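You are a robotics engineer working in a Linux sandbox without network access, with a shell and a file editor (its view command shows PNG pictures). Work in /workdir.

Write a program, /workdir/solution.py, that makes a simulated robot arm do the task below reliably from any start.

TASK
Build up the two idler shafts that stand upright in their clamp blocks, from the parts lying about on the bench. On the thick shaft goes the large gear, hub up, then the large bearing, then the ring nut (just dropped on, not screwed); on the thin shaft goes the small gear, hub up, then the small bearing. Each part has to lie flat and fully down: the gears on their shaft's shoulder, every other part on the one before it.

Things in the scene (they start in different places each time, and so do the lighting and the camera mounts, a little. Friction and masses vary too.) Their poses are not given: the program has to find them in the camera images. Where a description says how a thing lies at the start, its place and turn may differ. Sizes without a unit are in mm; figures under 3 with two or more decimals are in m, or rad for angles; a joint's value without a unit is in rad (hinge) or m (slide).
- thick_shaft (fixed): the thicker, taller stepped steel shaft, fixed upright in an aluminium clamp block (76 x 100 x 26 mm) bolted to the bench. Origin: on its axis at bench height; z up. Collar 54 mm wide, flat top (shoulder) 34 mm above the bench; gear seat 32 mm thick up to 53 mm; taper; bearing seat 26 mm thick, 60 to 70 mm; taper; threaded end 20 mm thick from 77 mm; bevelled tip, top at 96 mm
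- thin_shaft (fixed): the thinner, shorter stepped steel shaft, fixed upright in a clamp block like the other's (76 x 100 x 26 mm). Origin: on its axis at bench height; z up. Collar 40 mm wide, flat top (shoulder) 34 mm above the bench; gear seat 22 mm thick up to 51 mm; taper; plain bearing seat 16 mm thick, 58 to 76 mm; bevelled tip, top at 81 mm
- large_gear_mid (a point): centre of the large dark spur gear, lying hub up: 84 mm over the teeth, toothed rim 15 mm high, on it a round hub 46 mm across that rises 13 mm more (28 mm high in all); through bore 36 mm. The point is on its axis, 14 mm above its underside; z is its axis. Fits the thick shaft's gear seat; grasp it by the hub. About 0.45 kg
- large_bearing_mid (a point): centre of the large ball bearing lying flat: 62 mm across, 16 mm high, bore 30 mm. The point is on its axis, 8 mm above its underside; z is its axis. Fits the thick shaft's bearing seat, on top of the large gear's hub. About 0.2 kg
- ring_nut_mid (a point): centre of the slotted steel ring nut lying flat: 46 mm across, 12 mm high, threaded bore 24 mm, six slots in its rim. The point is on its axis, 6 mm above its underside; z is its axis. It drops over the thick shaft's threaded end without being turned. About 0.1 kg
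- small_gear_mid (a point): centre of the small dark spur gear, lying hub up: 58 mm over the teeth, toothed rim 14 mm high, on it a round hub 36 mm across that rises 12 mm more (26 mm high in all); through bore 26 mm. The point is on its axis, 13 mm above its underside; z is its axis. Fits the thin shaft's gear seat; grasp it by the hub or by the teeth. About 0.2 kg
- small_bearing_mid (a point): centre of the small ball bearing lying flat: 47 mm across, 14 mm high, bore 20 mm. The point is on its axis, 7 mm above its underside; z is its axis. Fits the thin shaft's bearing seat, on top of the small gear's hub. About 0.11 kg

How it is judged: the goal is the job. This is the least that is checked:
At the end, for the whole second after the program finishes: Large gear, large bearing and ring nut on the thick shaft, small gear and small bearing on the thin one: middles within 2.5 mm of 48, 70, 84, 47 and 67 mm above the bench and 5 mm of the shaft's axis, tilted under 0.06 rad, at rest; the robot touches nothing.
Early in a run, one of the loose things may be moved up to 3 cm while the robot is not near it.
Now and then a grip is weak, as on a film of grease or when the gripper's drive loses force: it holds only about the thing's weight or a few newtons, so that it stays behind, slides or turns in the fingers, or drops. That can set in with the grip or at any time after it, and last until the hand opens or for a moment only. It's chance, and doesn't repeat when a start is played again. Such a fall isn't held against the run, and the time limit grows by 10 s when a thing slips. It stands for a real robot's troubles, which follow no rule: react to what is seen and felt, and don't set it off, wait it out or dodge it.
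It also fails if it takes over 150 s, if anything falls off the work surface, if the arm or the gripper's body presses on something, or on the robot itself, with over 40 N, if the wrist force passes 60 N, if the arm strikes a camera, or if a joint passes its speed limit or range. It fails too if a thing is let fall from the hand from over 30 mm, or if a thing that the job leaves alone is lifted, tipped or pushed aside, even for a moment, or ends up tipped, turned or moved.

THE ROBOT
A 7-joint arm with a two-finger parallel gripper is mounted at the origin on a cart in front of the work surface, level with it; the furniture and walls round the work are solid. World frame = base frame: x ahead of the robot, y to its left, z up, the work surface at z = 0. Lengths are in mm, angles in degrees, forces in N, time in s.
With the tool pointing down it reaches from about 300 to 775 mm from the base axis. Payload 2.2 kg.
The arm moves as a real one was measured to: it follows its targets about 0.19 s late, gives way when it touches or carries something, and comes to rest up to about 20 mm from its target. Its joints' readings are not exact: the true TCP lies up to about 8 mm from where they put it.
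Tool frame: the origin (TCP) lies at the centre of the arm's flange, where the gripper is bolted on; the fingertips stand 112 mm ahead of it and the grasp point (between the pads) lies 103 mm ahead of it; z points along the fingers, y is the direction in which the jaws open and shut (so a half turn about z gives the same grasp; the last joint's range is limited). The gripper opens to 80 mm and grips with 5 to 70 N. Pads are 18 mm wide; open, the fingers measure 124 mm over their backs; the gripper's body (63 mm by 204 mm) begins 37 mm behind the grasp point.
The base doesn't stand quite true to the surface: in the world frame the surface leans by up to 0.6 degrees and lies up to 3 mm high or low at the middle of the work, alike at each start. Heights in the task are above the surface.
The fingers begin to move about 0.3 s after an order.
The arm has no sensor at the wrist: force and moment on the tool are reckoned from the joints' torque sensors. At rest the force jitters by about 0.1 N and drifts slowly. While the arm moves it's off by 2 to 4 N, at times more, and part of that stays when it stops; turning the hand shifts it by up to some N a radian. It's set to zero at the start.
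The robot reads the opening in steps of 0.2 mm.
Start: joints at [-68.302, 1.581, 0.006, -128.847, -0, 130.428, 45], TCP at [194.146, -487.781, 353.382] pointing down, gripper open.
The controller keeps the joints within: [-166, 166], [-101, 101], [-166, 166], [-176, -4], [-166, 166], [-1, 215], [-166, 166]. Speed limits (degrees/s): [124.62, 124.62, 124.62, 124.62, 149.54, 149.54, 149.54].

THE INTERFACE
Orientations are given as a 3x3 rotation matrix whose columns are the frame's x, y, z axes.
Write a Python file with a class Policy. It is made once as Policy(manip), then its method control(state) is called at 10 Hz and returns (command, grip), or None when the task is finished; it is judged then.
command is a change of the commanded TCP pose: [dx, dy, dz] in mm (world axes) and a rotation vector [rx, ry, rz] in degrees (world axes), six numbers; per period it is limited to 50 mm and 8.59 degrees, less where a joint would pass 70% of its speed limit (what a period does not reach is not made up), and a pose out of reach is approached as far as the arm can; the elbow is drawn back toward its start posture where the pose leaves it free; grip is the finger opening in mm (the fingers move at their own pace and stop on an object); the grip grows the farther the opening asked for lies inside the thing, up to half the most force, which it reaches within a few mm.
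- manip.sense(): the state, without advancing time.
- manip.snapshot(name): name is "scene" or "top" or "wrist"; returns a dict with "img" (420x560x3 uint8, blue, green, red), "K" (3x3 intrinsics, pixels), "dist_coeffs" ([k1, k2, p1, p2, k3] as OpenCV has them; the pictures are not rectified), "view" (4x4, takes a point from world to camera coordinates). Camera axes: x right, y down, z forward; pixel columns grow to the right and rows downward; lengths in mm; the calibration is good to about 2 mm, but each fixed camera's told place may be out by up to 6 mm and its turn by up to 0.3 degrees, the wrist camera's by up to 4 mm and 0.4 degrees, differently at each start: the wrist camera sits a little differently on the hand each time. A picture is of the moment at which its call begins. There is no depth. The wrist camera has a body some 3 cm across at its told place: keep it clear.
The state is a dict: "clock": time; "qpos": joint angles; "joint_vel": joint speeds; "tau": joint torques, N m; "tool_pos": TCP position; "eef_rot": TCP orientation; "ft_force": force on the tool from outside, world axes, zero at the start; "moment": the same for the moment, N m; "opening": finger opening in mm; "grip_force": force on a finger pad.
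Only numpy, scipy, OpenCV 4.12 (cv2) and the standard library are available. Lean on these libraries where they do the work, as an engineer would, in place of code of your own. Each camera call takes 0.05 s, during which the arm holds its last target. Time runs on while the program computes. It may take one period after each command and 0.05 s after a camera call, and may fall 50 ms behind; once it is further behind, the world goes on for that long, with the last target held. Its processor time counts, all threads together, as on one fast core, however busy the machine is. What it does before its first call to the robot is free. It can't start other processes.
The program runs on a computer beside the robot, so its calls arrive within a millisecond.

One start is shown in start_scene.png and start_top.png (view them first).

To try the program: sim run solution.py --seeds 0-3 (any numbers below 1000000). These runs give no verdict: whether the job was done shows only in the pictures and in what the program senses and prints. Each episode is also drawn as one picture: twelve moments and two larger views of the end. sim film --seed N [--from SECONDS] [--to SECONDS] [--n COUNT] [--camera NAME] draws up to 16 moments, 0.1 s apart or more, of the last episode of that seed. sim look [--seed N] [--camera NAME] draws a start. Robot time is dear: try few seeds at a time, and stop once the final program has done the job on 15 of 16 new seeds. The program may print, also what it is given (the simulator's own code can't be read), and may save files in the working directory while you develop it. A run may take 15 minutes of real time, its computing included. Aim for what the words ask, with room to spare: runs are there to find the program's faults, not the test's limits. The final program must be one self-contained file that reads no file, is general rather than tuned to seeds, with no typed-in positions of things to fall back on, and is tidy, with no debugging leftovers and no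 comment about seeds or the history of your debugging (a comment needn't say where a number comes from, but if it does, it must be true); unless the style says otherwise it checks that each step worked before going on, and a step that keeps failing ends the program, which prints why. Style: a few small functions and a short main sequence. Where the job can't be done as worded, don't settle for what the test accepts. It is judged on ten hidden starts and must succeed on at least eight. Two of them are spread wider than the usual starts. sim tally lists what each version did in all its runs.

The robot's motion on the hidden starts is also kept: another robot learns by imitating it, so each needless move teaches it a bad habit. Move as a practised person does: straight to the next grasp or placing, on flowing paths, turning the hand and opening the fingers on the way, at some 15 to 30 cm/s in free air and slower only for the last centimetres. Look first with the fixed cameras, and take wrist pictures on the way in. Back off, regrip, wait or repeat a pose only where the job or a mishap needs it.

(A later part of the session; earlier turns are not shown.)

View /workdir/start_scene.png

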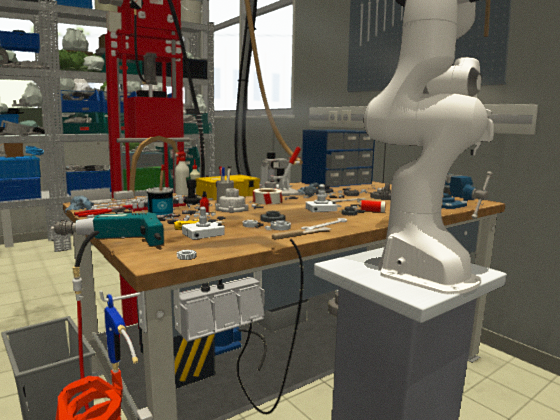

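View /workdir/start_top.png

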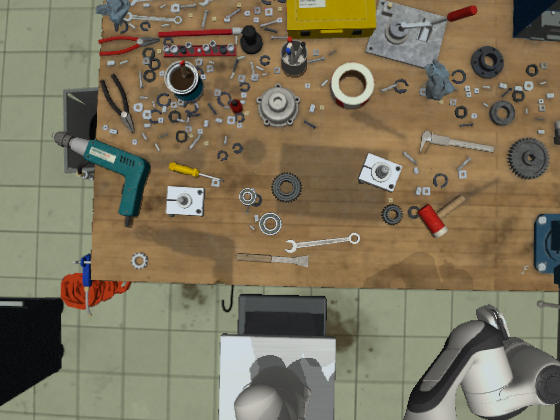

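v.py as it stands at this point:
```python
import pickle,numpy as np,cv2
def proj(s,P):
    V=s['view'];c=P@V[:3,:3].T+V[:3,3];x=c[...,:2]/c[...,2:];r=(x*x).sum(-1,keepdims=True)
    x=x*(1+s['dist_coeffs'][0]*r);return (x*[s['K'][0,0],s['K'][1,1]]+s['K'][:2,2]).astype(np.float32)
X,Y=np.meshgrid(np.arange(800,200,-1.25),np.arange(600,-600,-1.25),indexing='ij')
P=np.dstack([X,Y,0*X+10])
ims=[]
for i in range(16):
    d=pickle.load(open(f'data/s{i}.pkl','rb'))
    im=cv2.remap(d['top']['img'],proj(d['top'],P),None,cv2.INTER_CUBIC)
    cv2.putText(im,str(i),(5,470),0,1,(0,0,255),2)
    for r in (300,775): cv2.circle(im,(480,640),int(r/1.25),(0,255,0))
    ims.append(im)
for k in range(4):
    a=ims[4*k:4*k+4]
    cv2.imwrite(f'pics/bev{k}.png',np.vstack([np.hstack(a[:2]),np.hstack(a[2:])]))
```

```bash
cd /workdir; cat > ex1.py <<'E'
import pickle,numpy as np
from scipy.spatial.transform import Rotation as Ro
def down(y):
    c,s=np.cos(y),np.sin(y); return np.array([[c,s,0],[s,-c,0],[0,0,-1.]])
class Policy:
    def __init__(s,m): s.m=m; s.g=s.main(); s.log=[]; s.pics=[]; s.grip=80
    def control(s,st):
        s.st=st
        if not s.log: s.p=st['tool_pos'].copy(); s.R=st['eef_rot'].copy()
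        s.log.append((st,s.p.copy(),s.R.copy(),s.grip))
        c=next(s.g,None)
        if c is None: pickle.dump((s.log,s.pics),open('data/ex1.pkl','wb')); return None
        return c,s.grip
    def to(s,p,R):
        d=np.r_[p-s.p,Ro.from_matrix(R@s.R.T).as_rotvec(degrees=True)]; s.p=p; s.R=R; return d
    def move(s,p,yaw,T,w=8):
        p=np.array(p,float)+[0,0,112];p0=s.p;R0=s.R;rv=Ro.from_matrix(down(yaw)@R0.T).as_rotvec();n=int(T*10)
        for i in range(1,n+1):
            u=i/n;u=u*u*(3-2*u)
            yield s.to(p0+u*(p-p0),Ro.from_rotvec(rv*u).as_matrix()@R0)
        for i in range(w): yield np.zeros(6)
    def pic(s,tag):
        s.pics.append((tag,s.m.sense(),s.m.snapshot('wrist')))
    def main(s):
        for tag,x,y in (('lb',484,-222),('thin',570,-132),('nut',624,-45),('sg',431,-4),('sb',570,292),('thick',662,272),('lg',531,76)):
            yield from s.move((x,y,150),0,2.0 if tag in('lb','sb') else 1.2); s.pic(tag)
            if tag in('lb','nut','sg','lg'):
                yield from s.move((x,y,60),0,.8); s.pic(tag)
        for k in range(10):
            yield s.to(s.p+[1,0,0],s.R)
            for i in range(3): yield np.zeros(6)
        for k in range(20):
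            yield s.to(s.p+[-.5,.5,0],s.R)
        for k in range(20):
            yield s.to(s.p+[0,-.5,0],s.R)
        for g in (60,40,20,0,80):
            s.grip=g
            for i in range(12): yield np.zeros(6)
            s.pic('g%d'%g)
E
sim run ex1.py --seeds 0; cat > v.py <<'E'
import pickle,numpy as np,cv2
from scipy.spatial.transform import Rotation as Ro
np.set_printoptions(precision=1,suppress=True,linewidth=170)
log,pics=pickle.load(open('data/ex1.pkl','rb'))
for i,(st,p,R,g) in enumerate(log):
  if i<70 or i%3==0 or i>200: print('%.2f'%st['clock'],p,st['tool_pos']-p,Ro.from_matrix(st['eef_rot']@R.T).as_rotvec(degrees=True),st['ft_force'],g,'%.1f'%st['opening'])
ims=[p[2]['img'] for p in pics]
cv2.imwrite('pics/a.png',np.vstack([np.hstack(ims[3*i:3*i+3]) for i in range(3)]))
cv2.imwrite('pics/b.png',np.vstack([np.hstack(ims[3*i:3*i+3]) for i in range(3,5)]))
E
python3 v.py > o.txt; head -150 o.txt
```

```bash
cd /workdir; tail -n +151 o.txt
```

View /workdir/pics/a.png

View /workdir/pics/b.png

```text
seed 0: ran (38.1 s)
  peaks (forces smoothed over 0.04 s; joint_speed as a share of its limit): {'wrist_N': 1.22, 'joint_speed': 0.44}
seed 0 drawn, picture: /workdir/pics/film_17_0.png
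1 run
0.00 [ 194.2 -488.   350.9] [0. 0. 0.] [0. 0. 0.] [0. 0. 0.] 80 80.6
0.10 [ 196.3 -486.1  350.3] [-2.1 -1.9  0.6] [-0.  -0.  -0.5] [ 0.  -0.1  0.1] 80 80.6
0.20 [ 202.3 -480.5  348.4] [-8.  -7.4  2.5] [ 0.   0.  -1.9] [-0.6 -0.2 -0.3] 80 80.6
0.30 [ 211.8 -471.8  345.5] [-15.6 -15.    4.9] [ 0.1  0.  -3.9] [-1.4 -1.6  0.3] 80 80.6
0.40 [ 224.4 -460.3  341.7] [-22.  -22.4   6.6] [ 0.3  0.2 -5.7] [-1.3 -1.5  0.7] 80 80.1
0.50 [ 239.5 -446.4  337. ] [-26.1 -28.8   7.4] [ 0.6  0.3 -7.2] [-1.6 -1.3 -0.8] 80 79.9
0.60 [ 256.8 -430.5  331.7] [-28.5 -34.1   7.3] [ 0.7  0.4 -8.3] [-1.5 -0.8 -1.1] 80 79.9
0.70 [ 275.9 -413.   325.9] [-30.1 -38.2   6.9] [ 0.8  0.5 -9.3] [-2.5 -0.2 -0.8] 80 79.9
0.80 [ 296.2 -394.4  319.6] [-31.2 -41.1   6.6] [  0.9   0.5 -10. ] [-2.3  0.7 -0.2] 80 79.9
0.90 [ 317.5 -374.9  313.1] [-32.1 -42.5   6.8] [  0.9   0.5 -10.5] [-2.1  0.1 -0.6] 80 79.9
1.00 [ 339.1 -355.   306.4] [-33.  -42.4   7.7] [  0.9   0.5 -10.8] [-2.2  0.1 -1. ] 80 79.9
1.10 [ 360.8 -335.1  299.8] [-33.8 -40.9   9.5] [  0.8   0.5 -11. ] [-3.1 -0.5 -0.8] 80 79.9
1.20 [ 382.  -315.6  293.3] [-34.7 -38.2  12. ] [  0.7   0.4 -11. ] [-2.8  0.5 -0.8] 80 79.9
1.30 [ 402.4 -296.9  287. ] [-34.9 -35.   14.1] [  0.7   0.2 -10.9] [-4.7 -0.7  0.8] 80 79.9
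1.40 [ 421.4 -279.5  281.2] [-34.6 -31.5  14.7] [  0.6   0.1 -10.5] [-4.   0.8 -1.3] 80 79.9
1.50 [ 438.7 -263.6  275.9] [-34.7 -26.9  13.3] [ 0.5  0.1 -9.8] [-4.5  0.1 -0.8] 80 79.9
1.60 [ 453.9 -249.7  271.2] [-33.9 -22.1  11.3] [ 0.4  0.2 -9. ] [-4.9  0.4 -1.3] 80 79.9
1.70 [ 466.4 -238.2  267.4] [-31.2 -17.5   9.7] [ 0.4  0.2 -8. ] [-5.6 -0.9 -1.1] 80 79.9
1.80 [ 475.9 -229.4  264.5] [-26.8 -12.9   8.2] [ 0.4  0.2 -6.7] [-4.5 -1.4 -1.2] 80 79.9
1.90 [ 481.9 -223.9  262.6] [-21.   -8.    6.3] [ 0.4  0.2 -5.3] [-4.6 -1.2 -1.1] 80 79.9
2.00 [ 484. -222.  262.] [-13.9  -2.3   3.8] [ 0.5  0.2 -3.7] [-4.7 -0.6 -1.6] 80 79.9
2.10 [ 484. -222.  262.] [-7.8  2.6  1.5] [ 0.6  0.2 -2.4] [-5.6 -1.  -2.1] 80 79.9
2.20 [ 484. -222.  262.] [-4.8  4.6  0.3] [ 0.7  0.2 -1.8] [-5.7 -0.5 -2.2] 80 79.9
2.30 [ 484. -222.  262.] [-4.   4.3 -0. ] [ 0.7  0.2 -1.5] [-6.5 -0.5 -2. ] 80 79.9
2.40 [ 484. -222.  262.] [-4.1  3.3  0. ] [ 0.6  0.2 -1.4] [-6.4 -0.7 -2.2] 80 79.9
2.50 [ 484. -222.  262.] [-4.3  2.5 -0. ] [ 0.5  0.3 -1.3] [-6.2 -1.1 -2.2] 80 79.9
2.60 [ 484. -222.  262.] [-4.3  2.3 -0.1] [ 0.4  0.3 -1.3] [-6. -1. -2.] 80 79.9
2.70 [ 484. -222.  262.] [-4.2  2.4 -0.2] [ 0.3  0.4 -1.2] [-5.9 -1.  -2.2] 80 79.9
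2.80 [ 484. -222.  262.] [-4.1  2.5 -0.3] [ 0.2  0.4 -1.2] [-5.8 -1.1 -2.2] 80 79.9
2.95 [ 484.  -222.   258.1] [-4.   2.5  3.4] [ 0.1  0.5 -1.1] [-5.8 -1.1 -2. ] 80 79.9
3.05 [ 484.  -222.   247.9] [-3.9  2.5 13.1] [ 0.1  0.5 -1.1] [-5.4 -1.1 -1.9] 80 79.9
3.15 [ 484.  -222.   233.5] [-3.4  2.3 24.7] [ 0.   0.3 -1.1] [-5.4 -1.8 -1.6] 80 79.9
3.25 [ 484. -222.  217.] [-2.8  2.  33.4] [ 0.1  0.2 -1.1] [-5.2 -2.1  0.4] 80 79.9
3.35 [ 484.  -222.   200.5] [-2.2  1.7 36.9] [ 0.3  0.1 -1.1] [-6.  -2.1  0.3] 80 79.9
3.45 [ 484.  -222.   186.1] [-2.4  1.5 34.6] [ 0.6  0.  -1.1] [-6.8 -1.8  0.2] 80 79.9
3.55 [ 484.  -222.   175.9] [-3.2  1.5 27. ] [ 0.7  0.1 -1. ] [-6.9 -0.9 -0.7] 80 79.9
3.65 [ 484. -222.  172.] [-4.6  1.8 15. ] [ 0.8  0.2 -0.9] [-6.2 -1.9 -2. ] 80 79.9
3.75 [ 484. -222.  172.] [-5.7  2.2  3.7] [ 1.   0.3 -0.9] [-6.4 -1.4 -2.8] 80 79.9
3.85 [ 484. -222.  172.] [-5.6  2.3 -1.6] [ 1.   0.4 -0.9] [-6.4 -2.3 -1.3] 80 79.9
3.95 [ 484. -222.  172.] [-4.8  2.1 -2.2] [ 0.9  0.3 -0.8] [-6.6 -2.1 -0.8] 80 79.9
4.05 [ 484. -222.  172.] [-3.7  1.8 -1.4] [ 0.7  0.3 -0.8] [-6.5 -1.6 -0.9] 80 79.9
4.15 [ 484. -222.  172.] [-3.1  1.7 -1. ] [ 0.6  0.2 -0.8] [-6.6 -1.2 -0.5] 80 79.9
4.25 [ 484. -222.  172.] [-2.9  1.6 -1. ] [ 0.5  0.2 -0.7] [-6.1 -1.4 -0.7] 80 79.9
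4.35 [ 484. -222.  172.] [-3.   1.6 -1.1] [ 0.5  0.3 -0.7] [-6.3 -1.6 -1. ] 80 79.9
4.45 [ 484. -222.  172.] [-3.   1.6 -1.2] [ 0.4  0.3 -0.7] [-6.3 -1.4 -1.1] 80 79.9
4.60 [ 485.7 -220.2  173.8] [-4.7 -0.2 -3. ] [ 0.3  0.4 -0.6] [-6.2 -1.5 -1. ] 80 79.9
4.70 [ 490.4 -215.3  178.7] [-8.8 -4.7 -7.7] [ 0.3  0.4 -0.6] [-6.8 -1.6 -0.9] 80 79.9
4.80 [ 497.4 -207.9  186.1] [-13.5 -10.4 -13.9] [ 0.2  0.2 -0.3] [-7.  -2.1 -1.5] 80 79.9
4.90 [ 506.3 -198.7  195.3] [-17.1 -15.8 -20.6] [-0.  -0.2  0.3] [-6.9 -2.2 -1.7] 80 79.9
5.00 [ 516.3 -188.1  205.9] [-19.4 -20.  -26.7] [-0.1 -0.7  0.8] [-7.4 -2.5 -2.2] 80 79.9
5.10 [ 527. -177.  217.] [-20.5 -22.4 -30.5] [-0.2 -0.8  1.1] [-7.  -2.6 -1.3] 80 79.9
5.20 [ 537.7 -165.9  228.1] [-20.4 -23.1 -31.4] [-0.3 -0.8  1.3] [-7.4 -3.1 -0.7] 80 79.9
5.30 [ 547.7 -155.3  238.7] [-19.4 -22.3 -30. ] [-0.4 -0.9  1.3] [-5.6 -1.8 -1.4] 80 79.9
5.40 [ 556.6 -146.1  247.9] [-17.6 -20.3 -27.1] [-0.5 -0.9  1.3] [-6.  -1.9 -1.1] 80 79.9
5.50 [ 563.6 -138.7  255.3] [-15.  -17.  -23.2] [-0.5 -0.9  1.4] [-5.9 -2.3 -1.3] 80 79.9
5.60 [ 568.3 -133.8  260.2] [-11.3 -12.7 -18.6] [-0.6 -1.   1.4] [-6.4 -1.9 -0.7] 80 79.9
5.70 [ 570. -132.  262.] [ -6.4  -7.5 -13.1] [-0.6 -1.   1.4] [-5.9 -2.5 -1.2] 80 79.9
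5.80 [ 570. -132.  262.] [-2.  -3.  -8.7] [-0.6 -1.   1.4] [-5.8 -1.6 -0.9] 80 79.9
5.90 [ 570. -132.  262.] [-0.2 -1.1 -7. ] [-0.5 -1.   1.4] [-5.5 -1.9 -0.9] 80 79.9
6.00 [ 570. -132.  262.] [-0.1 -1.  -6.8] [-0.5 -1.   1.4] [-5.5 -2.2 -1.2] 80 79.9
6.10 [ 570. -132.  262.] [-0.1 -1.  -6.9] [-0.4 -1.   1.3] [-5.7 -1.7 -1.3] 80 79.9
6.20 [ 570. -132.  262.] [-0.2 -1.2 -6.9] [-0.4 -1.   1.2] [-5.5 -1.9 -1.3] 80 79.9
6.30 [ 570. -132.  262.] [-0.2 -1.4 -6.9] [-0.4 -1.   1.2] [-5.6 -1.9 -1.5] 80 79.9
6.40 [ 570. -132.  262.] [-0.3 -1.5 -7. ] [-0.4 -1.   1.1] [-5.5 -2.  -1.4] 80 79.9
6.50 [ 570. -132.  262.] [-0.3 -1.4 -7. ] [-0.4 -0.9  1. ] [-5.4 -1.7 -1.2] 80 79.9
6.65 [ 571.1 -130.3  262. ] [-1.3 -3.  -7.1] [-0.4 -0.9  1. ] [-5.6 -1.9 -1.4] 80 79.9
6.75 [ 574.  -125.6  262. ] [-4.1 -7.1 -7.1] [-0.4 -0.9  1. ] [-5.5 -1.8 -1.1] 80 79.9
6.85 [ 578.4 -118.4  262. ] [ -7.8 -12.3  -6.8] [-0.4 -1.   1.1] [-6.  -2.1 -1.6] 80 79.9
6.95 [ 584.  -109.4  262. ] [-11.5 -16.7  -5.7] [-0.4 -1.   1.3] [-6.6 -2.1 -0.7] 80 79.9
7.05 [590.3 -99.3 262. ] [-14.7 -19.3  -3.9] [-0.4 -1.   1.3] [-6.7 -2.7 -1.2] 80 79.9
7.35 [610.  -67.6 262. ] [-18.5 -19.3   0.3] [-0.3 -1.2  1.3] [-5.7 -2.6 -1. ] 80 79.9
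7.65 [622.9 -46.7 262. ] [-13.6 -10.7  -0.7] [-0.1 -1.2  1.3] [-4.6 -1.5 -1. ] 80 79.9
7.95 [624. -45. 262.] [-5.3  0.5 -1.8] [-0.  -1.2  1.3] [-4.6 -1.2 -1. ] 80 79.9
8.25 [624. -45. 262.] [-4.5 -1.3 -2. ] [-0.2 -1.1  1.2] [-5.  -1.6 -0.3] 80 79.9
8.55 [624. -45. 262.] [-4.4 -1.2 -2. ] [-0.3 -1.1  1.2] [-5.1 -1.3 -0.5] 80 79.9
8.90 [624.  -45.  233.5] [-4.9 -1.  22.3] [-0.4 -0.7  1.1] [-5.2 -1.6  0.3] 80 79.9
9.20 [624.  -45.  186.1] [-6.1 -0.9 32.5] [-0.2  0.3  1.1] [-5.9 -2.6  0.7] 80 79.9
9.50 [624. -45. 172.] [-7.3 -1.   2.2] [-0.1  0.7  1.1] [-5.6 -2.2 -2.1] 80 79.9
9.80 [624. -45. 172.] [-4.5 -1.1 -2.1] [-0.1  0.5  1. ] [-6.  -3.1 -0.8] 80 79.9
10.10 [624. -45. 172.] [-3.8 -0.9 -1.4] [-0.1  0.4  1. ] [-6.2 -3.5 -0. ] 80 79.9
10.45 [609.7 -42.  178.7] [10.5 -3.8 -8.1] [-0.1  0.4  0.9] [-6.1 -3.3 -0.2] 80 79.9
10.75 [551.4 -29.6 205.9] [ 52.7 -10.7 -31.1] [-0.   0.6  1.1] [-5.4 -2.5 -0.6] 80 79.9
11.05 [481.  -14.6 238.7] [ 65.  -11.6 -32.4] [-0.1  0.9  1.4] [-5.3 -2.3 -1. ] 80 79.9
11.35 [434.8  -4.8 260.2] [ 43.1  -7.8 -18.8] [-0.2  1.   1.4] [-7.7 -1.3 -1.1] 80 79.9
11.65 [431.  -4. 262.] [ 9.  -3.2 -3.8] [-0.4  0.5  1.3] [-6.5 -1.4  0.1] 80 79.9
11.95 [431.  -4. 262.] [ 5.  -3.1 -3.3] [-0.4  0.6  1.3] [-4.9 -1.9 -0.9] 80 79.9
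12.25 [431.  -4. 262.] [ 5.1 -3.  -3.3] [-0.4  0.6  1.3] [-4.9 -1.8 -0.7] 80 79.9
12.60 [431.   -4.  233.5] [ 3.3 -2.5 22.9] [-0.4  0.5  1.3] [-4.4 -1.5  0.4] 80 79.9
12.90 [431.   -4.  186.1] [-1.2 -1.6 36.5] [-0.1  0.   1.2] [-5.6 -2.2  0.2] 80 79.9
13.20 [431.  -4. 172.] [-5.2 -1.8  6. ] [0.1 0.5 1.1] [-6.  -2.2 -0.6] 80 79.9
13.50 [431.  -4. 172.] [-3.8 -1.8 -0.6] [0.1 0.5 1.1] [-7.3 -2.4 -0.3] 80 79.9
13.80 [431.  -4. 172.] [-3.1 -1.7 -0.2] [0.1 0.4 1.1] [-7.4 -2.7 -0.5] 80 79.9
14.15 [434.9   4.3 174.5] [-6.7 -9.4 -2.6] [0.1 0.4 1.1] [-7.6 -2.6 -0.5] 80 79.9
14.45 [452.7  42.2 186.1] [-16.  -30.1  -8.6] [ 0.1 -0.6  0.9] [-6.7 -3.7 -0.7] 80 79.9
14.75 [479.9 100.2 203.7] [-22.5 -41.4 -11. ] [ 0.4 -1.1  0.8] [-6.4 -2.8 -1.6] 80 79.9
15.05 [510.9 166.1 223.7] [-26.1 -44.5  -9.7] [ 0.7 -1.1  0.8] [-6.5 -3.1  0.3] 80 79.9
15.35 [540.  228.1 242.6] [-25.8 -41.5  -8.3] [ 0.9 -1.   0.8] [-6.  -2.6 -1.2] 80 79.9
15.65 [561.6 274.  256.5] [-20.8 -31.   -5.7] [ 1.  -0.9  0.9] [-4.4 -2.  -1.3] 80 79.9
15.95 [570. 292. 262.] [-10.8 -11.9  -2. ] [ 1.1 -0.7  0.9] [-6.3 -0.3 -0.5] 80 79.9
16.25 [570. 292. 262.] [-4.1 -2.6 -1.8] [ 1.2 -0.6  0.9] [-6.4 -1.3 -0.4] 80 79.9
16.55 [570. 292. 262.] [-3.2 -3.2 -2.2] [ 1.  -0.6  0.8] [-6.5 -1.  -0.4] 80 79.9
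16.90 [571.8 291.6 262. ] [-5.  -2.6 -2.2] [ 0.8 -0.7  0.9] [-6.4 -1.  -0.5] 80 79.9
17.20 [593.9 286.8 262. ] [-20.8   0.4  -0.9] [ 0.6 -0.8  0.5] [-6.9 -1.3 -0.7] 80 79.9
17.50 [627.4 279.5 262. ] [-29.7   3.1   0.6] [ 0.1 -1.1 -0.7] [-7.  -4.2 -1.6] 80 79.9
17.80 [655.2 273.5 262. ] [-25.5   3.1   0. ] [-0.4 -1.3 -0.9] [-7.2 -0.8 -0.8] 80 79.9
18.10 [662. 272. 262.] [-9.3  0.1 -1.7] [-0.5 -1.3 -0.9] [-5.  -1.7  0.2] 80 79.9
18.40 [662. 272. 262.] [-4.8  0.9 -2.8] [-0.6 -1.3 -0.9] [-5.4 -2.4 -0.6] 80 79.9
18.70 [662. 272. 262.] [-4.5  1.  -2.3] [-0.6 -1.3 -0.9] [-5.5 -2.3 -0.5] 80 79.9
19.05 [652.3 257.5 262. ] [ 5.4 14.9 -2.3] [-0.6 -1.3 -0.8] [-5.2 -2.2 -0.5] 80 79.9
19.35 [612.7 198.3 262. ] [ 38.   49.2 -10. ] [-1.3 -0.3 -0.7] [-6.3 -1.1 -1.9] 80 79.9
19.65 [565.  126.8 262. ] [ 51.3  50.3 -10.4] [-1.4  0.2 -0.8] [-5.4 -0.5  1. ] 80 79.9
19.95 [533.6  79.9 262. ] [35.  27.3 -7.7] [-1.3  0.6 -0.9] [-6.6 -2.4 -0. ] 80 79.9
20.25 [531.  76. 262.] [ 9.5  2.4 -5.6] [-1.2  0.7 -0.8] [-6.  -1.9 -0.8] 80 79.9
20.55 [531.  76. 262.] [ 6.4  1.9 -5.2] [-1.1  0.7 -0.8] [-5.3 -2.  -0.8] 80 79.9
20.65 [531.  76. 262.] [ 6.4  1.9 -5.2] [-1.1  0.7 -0.8] [-5.1 -2.1 -0.8] 80 79.9
20.75 [531.  76. 262.] [ 6.4  1.9 -5.2] [-1.1  0.7 -0.8] [-5.  -2.2 -0.6] 80 79.9
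20.85 [531.  76. 262.] [ 6.4  1.9 -5.2] [-1.1  0.7 -0.8] [-5.2 -2.1 -0.6] 80 79.9
21.00 [531.   76.  258.1] [ 6.4  1.9 -1.4] [-1.1  0.6 -0.8] [-5.3 -2.1 -0.6] 80 79.9
21.10 [531.   76.  247.9] [6.  1.8 8.4] [-1.1  0.6 -0.8] [-5.2 -1.9 -0.3] 80 79.9
21.20 [531.   76.  233.5] [ 4.5  1.6 20.7] [-1.1  0.4 -0.8] [-5.6 -1.8  0.7] 80 79.9
21.30 [531.  76. 217.] [ 2.3  1.4 31.1] [-1.1  0.2 -0.8] [-6.4 -1.   0.7] 80 79.9
21.40 [531.   76.  200.5] [ 0.5  1.5 36.1] [-1.1  0.1 -0.7] [-5.4 -1.3  1.3] 80 79.9
21.50 [531.   76.  186.1] [-0.7  1.6 34.6] [-1.1  0.1 -0.7] [-5.6 -0.8 -0.7] 80 79.9
21.60 [531.   76.  175.9] [-1.5  1.8 27.3] [-1.2  0.2 -0.6] [-5.  -1.9 -1.3] 80 79.9
21.70 [531.  76. 172.] [-2.8  1.6 15.2] [-1.2  0.3 -0.6] [-5.8 -1.7 -1.8] 80 79.9
21.80 [531.  76. 172.] [-4.2  1.3  3.5] [-1.3  0.5 -0.6] [-5.  -0.7 -1.3] 80 79.9
21.90 [531.  76. 172.] [-5.   1.1 -2.2] [-1.3  0.5 -0.6] [-5.5 -1.4 -0.6] 80 79.9
22.00 [531.  76. 172.] [-4.9  1.  -2.9] [-1.3  0.5 -0.6] [-5.8 -1.4  0.4] 80 79.9
22.10 [531.  76. 172.] [-4.   1.2 -2.3] [-1.3  0.4 -0.6] [-5.8 -1.4  0.4] 80 79.9
22.20 [531.  76. 172.] [-3.4  1.3 -1.8] [-1.2  0.3 -0.6] [-5.6 -1.4 -0.1] 80 79.9
22.30 [531.  76. 172.] [-3.3  1.3 -1.6] [-1.2  0.3 -0.6] [-5.8 -1.2 -0.2] 80 79.9
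22.40 [531.  76. 172.] [-3.3  1.3 -1.7] [-1.2  0.3 -0.6] [-5.8 -1.3 -0.2] 80 79.9
22.50 [531.  76. 172.] [-3.3  1.3 -1.7] [-1.2  0.3 -0.6] [-5.6 -1.2 -0.3] 80 79.9
22.65 [532.  76. 172.] [-4.3  1.3 -1.7] [-1.2  0.3 -0.6] [-5.7 -1.4 -0.2] 80 79.9
22.75 [532.  76. 172.] [-4.1  1.3 -1.6] [-1.2  0.3 -0.6] [-5.5 -1.2 -0.5] 80 79.9
22.85 [532.  76. 172.] [-3.8  1.3 -1.3] [-1.1  0.3 -0.6] [-5.6 -0.9 -0.2] 80 79.9
22.95 [532.  76. 172.] [-3.6  1.2 -1.2] [-1.1  0.2 -0.6] [-5.6 -1.  -0.2] 80 79.9
23.05 [533.  76. 172.] [-4.6  1.2 -1.2] [-1.1  0.2 -0.6] [-5.8 -1.1 -0. ] 80 79.9
23.15 [533.  76. 172.] [-4.4  1.3 -1. ] [-1.1  0.2 -0.7] [-5.6 -1.1 -0.5] 80 79.9
23.25 [533.  76. 172.] [-4.1  1.3 -0.8] [-1.1  0.2 -0.7] [-5.9 -1.  -0.2] 80 79.9
23.35 [533.  76. 172.] [-3.9  1.2 -0.6] [-1.1  0.1 -0.7] [-5.8 -0.9 -0.3] 80 79.9
23.45 [534.  76. 172.] [-4.9  1.2 -0.6] [-1.1  0.1 -0.7] [-6.  -0.9 -0.4] 80 79.9
23.55 [534.  76. 172.] [-4.7  1.2 -0.5] [-1.   0.1 -0.7] [-5.9 -1.  -0.2] 80 79.9
23.65 [534.  76. 172.] [-4.4  1.2 -0.3] [-1.   0.1 -0.7] [-6.  -1.7 -0.4] 80 79.9
23.75 [534.  76. 172.] [-4.2  1.2 -0.1] [-1.   0.1 -0.7] [-6.3 -1.4 -0.5] 80 79.9
23.85 [535.  76. 172.] [-5.2  1.2 -0.1] [-1.   0.1 -0.7] [-6.  -1.5 -0.6] 80 79.9
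23.95 [535.  76. 172.] [-5.   1.2  0.1] [-1.   0.  -0.7] [-6.  -1.4 -0.6] 80 79.9
24.05 [535.  76. 172.] [-4.7  1.2  0.3] [-1.  -0.  -0.7] [-5.7 -1.5 -1. ] 80 79.9
24.15 [535.  76. 172.] [-4.6  1.2  0.4] [-1.  -0.  -0.7] [-5.7 -1.6 -0.8] 80 79.9
24.25 [536.  76. 172.] [-5.5  1.2  0.4] [-1.  -0.  -0.7] [-5.7 -1.5 -0.8] 80 79.9
```

```text
24.35 [536.  76. 172.] [-5.3  1.2  0.6] [-1.  -0.1 -0.7] [-5.5 -1.7 -1. ] 80 79.9
24.45 [536.  76. 172.] [-5.   1.2  0.8] [-0.9 -0.1 -0.7] [-5.7 -2.  -0.8] 80 79.9
24.55 [536.  76. 172.] [-4.9  1.2  1. ] [-0.9 -0.1 -0.7] [-5.8 -1.8 -0.8] 80 79.9
24.65 [537.  76. 172.] [-5.8  1.1  1. ] [-0.9 -0.1 -0.7] [-6.2 -1.7 -0.5] 80 79.9
24.75 [537.  76. 172.] [-5.6  1.2  1. ] [-0.9 -0.1 -0.7] [-6.4 -1.6 -0.7] 80 79.9
24.85 [537.  76. 172.] [-5.2  1.1  1. ] [-0.9 -0.2 -0.8] [-6.2 -1.6 -0.7] 80 79.9
24.95 [537.  76. 172.] [-4.9  1.2  1. ] [-0.9 -0.2 -0.8] [-6.1 -1.7 -0.8] 80 79.9
25.05 [538.  76. 172.] [-5.8  1.1  0.9] [-0.9 -0.2 -0.8] [-6.2 -1.7 -0.7] 80 79.9
25.15 [538.  76. 172.] [-5.6  1.2  0.9] [-0.9 -0.2 -0.8] [-6.2 -1.6 -1. ] 80 79.9
25.25 [538.  76. 172.] [-5.2  1.2  0.9] [-0.9 -0.2 -0.8] [-6.3 -1.8 -0.9] 80 79.9
25.35 [538.  76. 172.] [-4.9  1.1  0.9] [-0.9 -0.2 -0.8] [-6.5 -1.6 -0.9] 80 79.9
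25.45 [539.  76. 172.] [-5.9  1.2  0.8] [-0.9 -0.2 -0.8] [-6.2 -1.6 -0.8] 80 79.9
25.55 [539.  76. 172.] [-5.6  1.2  0.8] [-0.9 -0.3 -0.8] [-6.5 -1.9 -0.6] 80 79.9
25.65 [539.  76. 172.] [-5.2  1.2  0.8] [-0.9 -0.3 -0.8] [-6.1 -1.7 -0.6] 80 79.9
25.75 [539.  76. 172.] [-5.   1.2  0.8] [-0.9 -0.3 -0.8] [-6.3 -1.8 -0.3] 80 79.9
25.85 [540.  76. 172.] [-5.9  1.2  0.7] [-0.9 -0.3 -0.8] [-6.4 -1.8 -0.3] 80 79.9
25.95 [540.  76. 172.] [-5.6  1.2  0.7] [-0.8 -0.3 -0.8] [-6.2 -1.8 -0.1] 80 79.9
26.05 [540.  76. 172.] [-5.2  1.2  0.8] [-0.8 -0.3 -0.8] [-6.1 -1.7  0.3] 80 79.9
26.15 [540.  76. 172.] [-4.9  1.2  0.7] [-0.8 -0.4 -0.8] [-6.2 -2.   0.1] 80 79.9
26.25 [541.  76. 172.] [-5.9  1.2  0.7] [-0.8 -0.4 -0.8] [-6.1 -1.8  0.1] 80 79.9
26.35 [541.  76. 172.] [-5.6  1.2  0.7] [-0.8 -0.4 -0.8] [-6.2 -2.  -0.1] 80 79.9
26.45 [541.  76. 172.] [-5.2  1.2  0.7] [-0.8 -0.4 -0.8] [-6.4 -2.2  0. ] 80 79.9
26.55 [541.  76. 172.] [-5.   1.2  0.7] [-0.8 -0.4 -0.8] [-6.5 -2.4 -0.2] 80 79.9
26.65 [540.5  76.5 172. ] [-4.4  0.7  0.6] [-0.8 -0.4 -0.8] [-6.5 -2.4 -0.1] 80 79.9
26.75 [540.  77. 172.] [-3.9  0.3  0.5] [-0.8 -0.4 -0.8] [-6.4 -2.4 -0.1] 80 79.9
26.85 [539.5  77.5 172. ] [-3.4  0.2  0.6] [-0.8 -0.4 -0.8] [-6.7 -2.6 -0. ] 80 79.9
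26.95 [539.  78. 172.] [-3.   0.1  0.5] [-0.8 -0.4 -0.7] [-6.6 -2.7 -0.3] 80 79.9
27.05 [538.5  78.5 172. ] [-2.6  0.   0.5] [-0.8 -0.4 -0.7] [-6.5 -2.6 -0.2] 80 79.9
27.15 [538.  79. 172.] [-2.1 -0.   0.5] [-0.7 -0.4 -0.7] [-6.1 -2.6 -0.3] 80 79.9
27.25 [537.5  79.5 172. ] [-1.7 -0.2  0.5] [-0.7 -0.4 -0.6] [-5.9 -2.5 -0.5] 80 79.9
27.35 [537.  80. 172.] [-1.3 -0.3  0.5] [-0.7 -0.4 -0.6] [-5.8 -2.6 -0.6] 80 79.9
27.45 [536.5  80.5 172. ] [-0.8 -0.4  0.5] [-0.7 -0.4 -0.6] [-5.8 -2.5 -0.4] 80 79.9
27.55 [536.  81. 172.] [-0.4 -0.5  0.5] [-0.7 -0.4 -0.5] [-6.  -2.3 -0.3] 80 79.9
27.65 [535.5  81.5 172. ] [ 0.1 -0.6  0.5] [-0.7 -0.4 -0.5] [-5.9 -2.3 -0.4] 80 79.9
27.75 [535.  82. 172.] [ 0.5 -0.7  0.5] [-0.6 -0.4 -0.4] [-6.  -2.5 -0.4] 80 79.9
27.85 [534.5  82.5 172. ] [ 1.  -0.8  0.5] [-0.6 -0.4 -0.4] [-6.4 -2.3 -0.3] 80 79.9
27.95 [534.  83. 172.] [ 1.4 -0.9  0.5] [-0.6 -0.4 -0.4] [-6.3 -2.5 -0.1] 80 79.9
28.05 [533.5  83.5 172. ] [ 1.8 -1.1  0.5] [-0.6 -0.4 -0.3] [-6.5 -2.3 -0.3] 80 79.9
28.15 [533.  84. 172.] [ 2.3 -1.2  0.5] [-0.6 -0.4 -0.3] [-6.2 -2.3 -0.6] 80 79.9
28.25 [532.5  84.5 172. ] [ 2.7 -1.3  0.5] [-0.6 -0.4 -0.3] [-6.3 -2.3 -0.6] 80 79.9
28.35 [532.  85. 172.] [ 3.1 -1.4  0.5] [-0.5 -0.4 -0.2] [-6.2 -2.4 -0.3] 80 79.9
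28.45 [531.5  85.5 172. ] [ 3.4 -1.5  0.3] [-0.5 -0.3 -0.2] [-6.1 -2.1 -0.4] 80 79.9
28.55 [531.  86. 172.] [ 3.6 -1.7  0.1] [-0.5 -0.3 -0.2] [-5.8 -2.4 -0.5] 80 79.9
28.65 [531.   85.5 172. ] [ 3.2 -0.8 -0.1] [-0.5 -0.3 -0.1] [-5.3 -2.3 -0.3] 80 79.9
28.75 [531.  85. 172.] [ 3.  -0.2 -0.3] [-0.5 -0.2 -0.1] [-5.7 -1.9 -0.5] 80 79.9
28.85 [531.   84.5 172. ] [ 2.9  0.3 -0.4] [-0.5 -0.2 -0.1] [-5.5 -1.7 -0.4] 80 79.9
28.95 [531.  84. 172.] [ 2.8  0.8 -0.4] [-0.5 -0.2 -0.1] [-5.5 -1.9 -0.4] 80 79.9
29.05 [531.   83.5 172. ] [ 2.8  1.3 -0.5] [-0.5 -0.2 -0.1] [-5.9 -1.7 -0.3] 80 79.9
29.15 [531.  83. 172.] [ 2.7  1.8 -0.5] [-0.5 -0.2 -0.1] [-5.5 -2.  -0.4] 80 79.9
29.25 [531.   82.5 172. ] [ 2.7  2.2 -0.6] [-0.5 -0.2 -0.1] [-5.8 -1.8 -0.4] 80 79.9
29.35 [531.  82. 172.] [ 2.6  2.8 -0.6] [-0.5 -0.2 -0.1] [-5.5 -1.8 -0. ] 80 79.9
29.45 [531.   81.5 172. ] [ 2.6  3.2 -0.6] [-0.5 -0.2 -0.1] [-5.7 -1.8 -0.4] 80 79.9
29.55 [531.  81. 172.] [ 2.5  3.7 -0.7] [-0.5 -0.2 -0.1] [-5.7 -1.9 -0.5] 80 79.9
29.65 [531.   80.5 172. ] [ 2.5  4.1 -0.7] [-0.5 -0.1 -0.1] [-5.5 -1.9 -0.7] 80 79.9
29.75 [531.  80. 172.] [ 2.5  4.3 -0.8] [-0.5 -0.1 -0.1] [-5.3 -1.6 -0.6] 80 79.9
29.85 [531.   79.5 172. ] [ 2.5  4.3 -0.8] [-0.5 -0.1 -0.2] [-5.4 -1.3 -0.6] 80 79.9
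29.95 [531.  79. 172.] [ 2.5  4.3 -0.9] [-0.5 -0.1 -0.3] [-5.8 -1.4 -0.5] 80 79.9
30.05 [531.   78.5 172. ] [ 2.5  4.3 -0.9] [-0.5 -0.1 -0.3] [-5.5 -1.3 -0.5] 80 79.9
30.15 [531.  78. 172.] [ 2.6  4.3 -0.9] [-0.5 -0.1 -0.4] [-5.6 -1.5 -0.1] 80 79.9
30.25 [531.   77.5 172. ] [ 2.6  4.4 -1. ] [-0.5 -0.1 -0.4] [-5.7 -1.2 -0.4] 80 79.9
30.35 [531.  77. 172.] [ 2.6  4.5 -1. ] [-0.5 -0.1 -0.4] [-5.2 -1.2 -0.5] 80 79.9
30.45 [531.   76.5 172. ] [ 2.6  4.5 -1.1] [-0.5 -0.1 -0.5] [-5.2 -1.3 -0.3] 80 79.9
30.55 [531.  76. 172.] [ 2.6  4.6 -1.1] [-0.5 -0.1 -0.5] [-5.2 -1.7 -0.4] 80 79.9
30.65 [531.  76. 172.] [ 2.6  4.1 -1.1] [-0.5 -0.1 -0.6] [-5.  -1.2 -0.2] 60 79.9
30.75 [531.  76. 172.] [ 2.7  3.8 -1.2] [-0.5 -0.1 -0.6] [-5.3 -1.2  0.1] 60 79.9
30.85 [531.  76. 172.] [ 2.7  3.6 -1.2] [-0.5 -0.1 -0.6] [-5.  -1.2  0.1] 60 79.9
30.95 [531.  76. 172.] [ 2.7  3.7 -1.2] [-0.5 -0.1 -0.6] [-5.2 -1.3  0.3] 60 73.8
31.05 [531.  76. 172.] [ 2.7  3.7 -1.2] [-0.5 -0.1 -0.6] [-5.3 -1.1  0.1] 60 64.2
31.15 [531.  76. 172.] [ 2.7  3.7 -1.2] [-0.5 -0.1 -0.6] [-5.1 -1.3  0.3] 60 60.6
31.25 [531.  76. 172.] [ 2.7  3.7 -1.2] [-0.5 -0.1 -0.6] [-5.  -1.3 -0.1] 60 60.2
31.35 [531.  76. 172.] [ 2.7  3.7 -1.2] [-0.5 -0.1 -0.6] [-5.1 -1.2  0. ] 60 59.9
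31.45 [531.  76. 172.] [ 2.7  3.7 -1.2] [-0.5 -0.1 -0.6] [-5.  -1.3  0.2] 60 59.9
31.55 [531.  76. 172.] [ 2.7  3.7 -1.2] [-0.5 -0.1 -0.6] [-5.1 -1.3  0.3] 60 59.9
31.65 [531.  76. 172.] [ 2.7  3.6 -1.2] [-0.5 -0.1 -0.6] [-5.1 -1.4  0.1] 60 59.9
31.75 [531.  76. 172.] [ 2.7  3.6 -1.2] [-0.5 -0.1 -0.6] [-5.2 -1.1  0.1] 60 59.9
31.90 [531.  76. 172.] [ 2.7  3.6 -1.2] [-0.5 -0.1 -0.6] [-5.2 -1.2 -0.1] 40 59.9
32.00 [531.  76. 172.] [ 2.7  3.7 -1.2] [-0.5 -0.1 -0.6] [-5.  -1.2  0.1] 40 59.9
32.10 [531.  76. 172.] [ 2.7  3.6 -1.2] [-0.5 -0.1 -0.6] [-5.1 -1.3  0.1] 40 59.9
32.20 [531.  76. 172.] [ 2.7  3.7 -1.2] [-0.5 -0.1 -0.6] [-5.  -1.2  0.2] 40 53.8
32.30 [531.  76. 172.] [ 2.7  3.7 -1.2] [-0.5 -0.1 -0.6] [-4.9 -1.3  0.3] 40 44.3
32.40 [531.  76. 172.] [ 2.7  3.7 -1.2] [-0.5 -0.1 -0.6] [-5.1 -1.1  0.1] 40 40.6
32.50 [531.  76. 172.] [ 2.7  3.7 -1.2] [-0.5 -0.1 -0.6] [-5.2 -1.1  0.3] 40 40.0
32.60 [531.  76. 172.] [ 2.7  3.7 -1.2] [-0.5 -0.1 -0.6] [-5.2 -1.2  0.3] 40 40.0
32.70 [531.  76. 172.] [ 2.7  3.7 -1.2] [-0.5 -0.1 -0.6] [-5.  -1.3  0.2] 40 40.0
32.80 [531.  76. 172.] [ 2.7  3.6 -1.2] [-0.5 -0.1 -0.6] [-5.  -1.3  0.1] 40 40.0
32.90 [531.  76. 172.] [ 2.7  3.7 -1.2] [-0.5 -0.1 -0.6] [-5.2 -1.1  0.3] 40 40.0
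33.00 [531.  76. 172.] [ 2.6  3.7 -1.2] [-0.5 -0.1 -0.6] [-5.  -1.3  0.4] 40 40.0
33.15 [531.  76. 172.] [ 2.7  3.7 -1.2] [-0.5 -0.1 -0.6] [-5.  -1.3  0.4] 20 40.0
33.25 [531.  76. 172.] [ 2.7  3.7 -1.2] [-0.5 -0.1 -0.6] [-5.1 -1.2  0.3] 20 40.0
33.35 [531.  76. 172.] [ 2.7  3.7 -1.1] [-0.5 -0.1 -0.6] [-4.9 -1.3  0.2] 20 40.0
33.45 [531.  76. 172.] [ 2.7  3.6 -1.2] [-0.5 -0.1 -0.6] [-5.2 -1.1  0.3] 20 33.8
33.55 [531.  76. 172.] [ 2.7  3.7 -1.2] [-0.5 -0.1 -0.6] [-5.  -1.2  0.2] 20 24.3
33.65 [531.  76. 172.] [ 2.7  3.7 -1.2] [-0.5 -0.1 -0.6] [-5.1 -1.2  0.3] 20 20.4
33.75 [531.  76. 172.] [ 2.7  3.7 -1.2] [-0.5 -0.1 -0.6] [-5.  -1.4  0.3] 20 20.0
33.85 [531.  76. 172.] [ 2.7  3.7 -1.2] [-0.5 -0.1 -0.6] [-5.2 -1.3  0.2] 20 20.0
33.95 [531.  76. 172.] [ 2.7  3.7 -1.2] [-0.5 -0.1 -0.6] [-5.2 -1.2  0.3] 20 20.0
34.05 [531.  76. 172.] [ 2.7  3.7 -1.2] [-0.5 -0.1 -0.6] [-5.2 -1.3  0.3] 20 20.0
34.15 [531.  76. 172.] [ 2.7  3.7 -1.2] [-0.5 -0.1 -0.6] [-4.8 -1.2  0.2] 20 20.0
34.25 [531.  76. 172.] [ 2.7  3.7 -1.2] [-0.5 -0.1 -0.6] [-5.2 -1.4  0.3] 20 20.0
34.40 [531.  76. 172.] [ 2.7  3.6 -1.2] [-0.5 -0.1 -0.6] [-4.9 -1.3  0.1] 0 20.0
34.50 [531.  76. 172.] [ 2.7  3.6 -1.2] [-0.5 -0.1 -0.6] [-5.1 -1.3  0.4] 0 20.0
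34.60 [531.  76. 172.] [ 2.7  3.7 -1.2] [-0.5 -0.1 -0.6] [-5.1 -1.3  0.3] 0 20.0
34.70 [531.  76. 172.] [ 2.7  3.7 -1.2] [-0.5 -0.1 -0.6] [-5.  -1.2  0.3] 0 13.8
34.80 [531.  76. 172.] [ 2.7  3.6 -1.2] [-0.5 -0.1 -0.6] [-5.2 -1.2  0.2] 0 4.3
34.90 [531.  76. 172.] [ 2.7  3.6 -1.2] [-0.5 -0.1 -0.6] [-5.2 -1.5  0.3] 0 0.5
35.00 [531.  76. 172.] [ 2.7  3.6 -1.2] [-0.5 -0.1 -0.6] [-5.1 -1.3  0.2] 0 0.5
35.10 [531.  76. 172.] [ 2.7  3.6 -1.2] [-0.5 -0.1 -0.6] [-5.  -1.2  0.4] 0 0.5
35.20 [531.  76. 172.] [ 2.7  3.6 -1.2] [-0.5 -0.1 -0.6] [-5.2 -1.2  0.2] 0 0.5
35.30 [531.  76. 172.] [ 2.7  3.6 -1.2] [-0.5 -0.1 -0.6] [-5.1 -1.2  0.2] 0 0.5
35.40 [531.  76. 172.] [ 2.7  3.6 -1.2] [-0.5 -0.1 -0.6] [-5.1 -1.4  0.2] 0 0.5
35.50 [531.  76. 172.] [ 2.7  3.6 -1.2] [-0.5 -0.1 -0.6] [-5.  -1.3  0.4] 0 0.5
35.65 [531.  76. 172.] [ 2.7  3.6 -1.2] [-0.5 -0.1 -0.6] [-5.2 -1.4  0.3] 80 0.5
35.75 [531.  76. 172.] [ 2.7  3.6 -1.2] [-0.5 -0.1 -0.6] [-5.1 -1.4  0.1] 80 0.5
35.85 [531.  76. 172.] [ 2.7  3.6 -1.2] [-0.5 -0.1 -0.6] [-5.  -1.4  0.3] 80 0.5
35.95 [531.  76. 172.] [ 2.7  3.6 -1.2] [-0.5 -0.1 -0.6] [-5.1 -1.3  0.4] 80 6.6
36.05 [531.  76. 172.] [ 2.7  3.6 -1.2] [-0.5 -0.1 -0.6] [-5.1 -1.5  0.2] 80 16.1
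36.15 [531.  76. 172.] [ 2.7  3.6 -1.2] [-0.5 -0.1 -0.6] [-5.3 -1.4  0.4] 80 26.1
36.25 [531.  76. 172.] [ 2.7  3.6 -1.2] [-0.5 -0.1 -0.6] [-5.  -1.4  0.4] 80 36.1
36.35 [531.  76. 172.] [ 2.7  3.6 -1.2] [-0.5 -0.1 -0.6] [-5.1 -1.5  0.3] 80 46.1
36.45 [531.  76. 172.] [ 2.7  3.6 -1.2] [-0.5 -0.1 -0.6] [-5.  -1.4  0.3] 80 56.1
36.55 [531.  76. 172.] [ 2.7  3.6 -1.2] [-0.5 -0.1 -0.6] [-5.1 -1.2  0.3] 80 66.1
36.65 [531.  76. 172.] [ 2.7  3.6 -1.2] [-0.5 -0.1 -0.6] [-5.1 -1.3  0.2] 80 76.0
36.75 [531.  76. 172.] [ 2.7  3.6 -1.2] [-0.5 -0.1 -0.6] [-5.2 -1.5  0.4] 80 79.4
```

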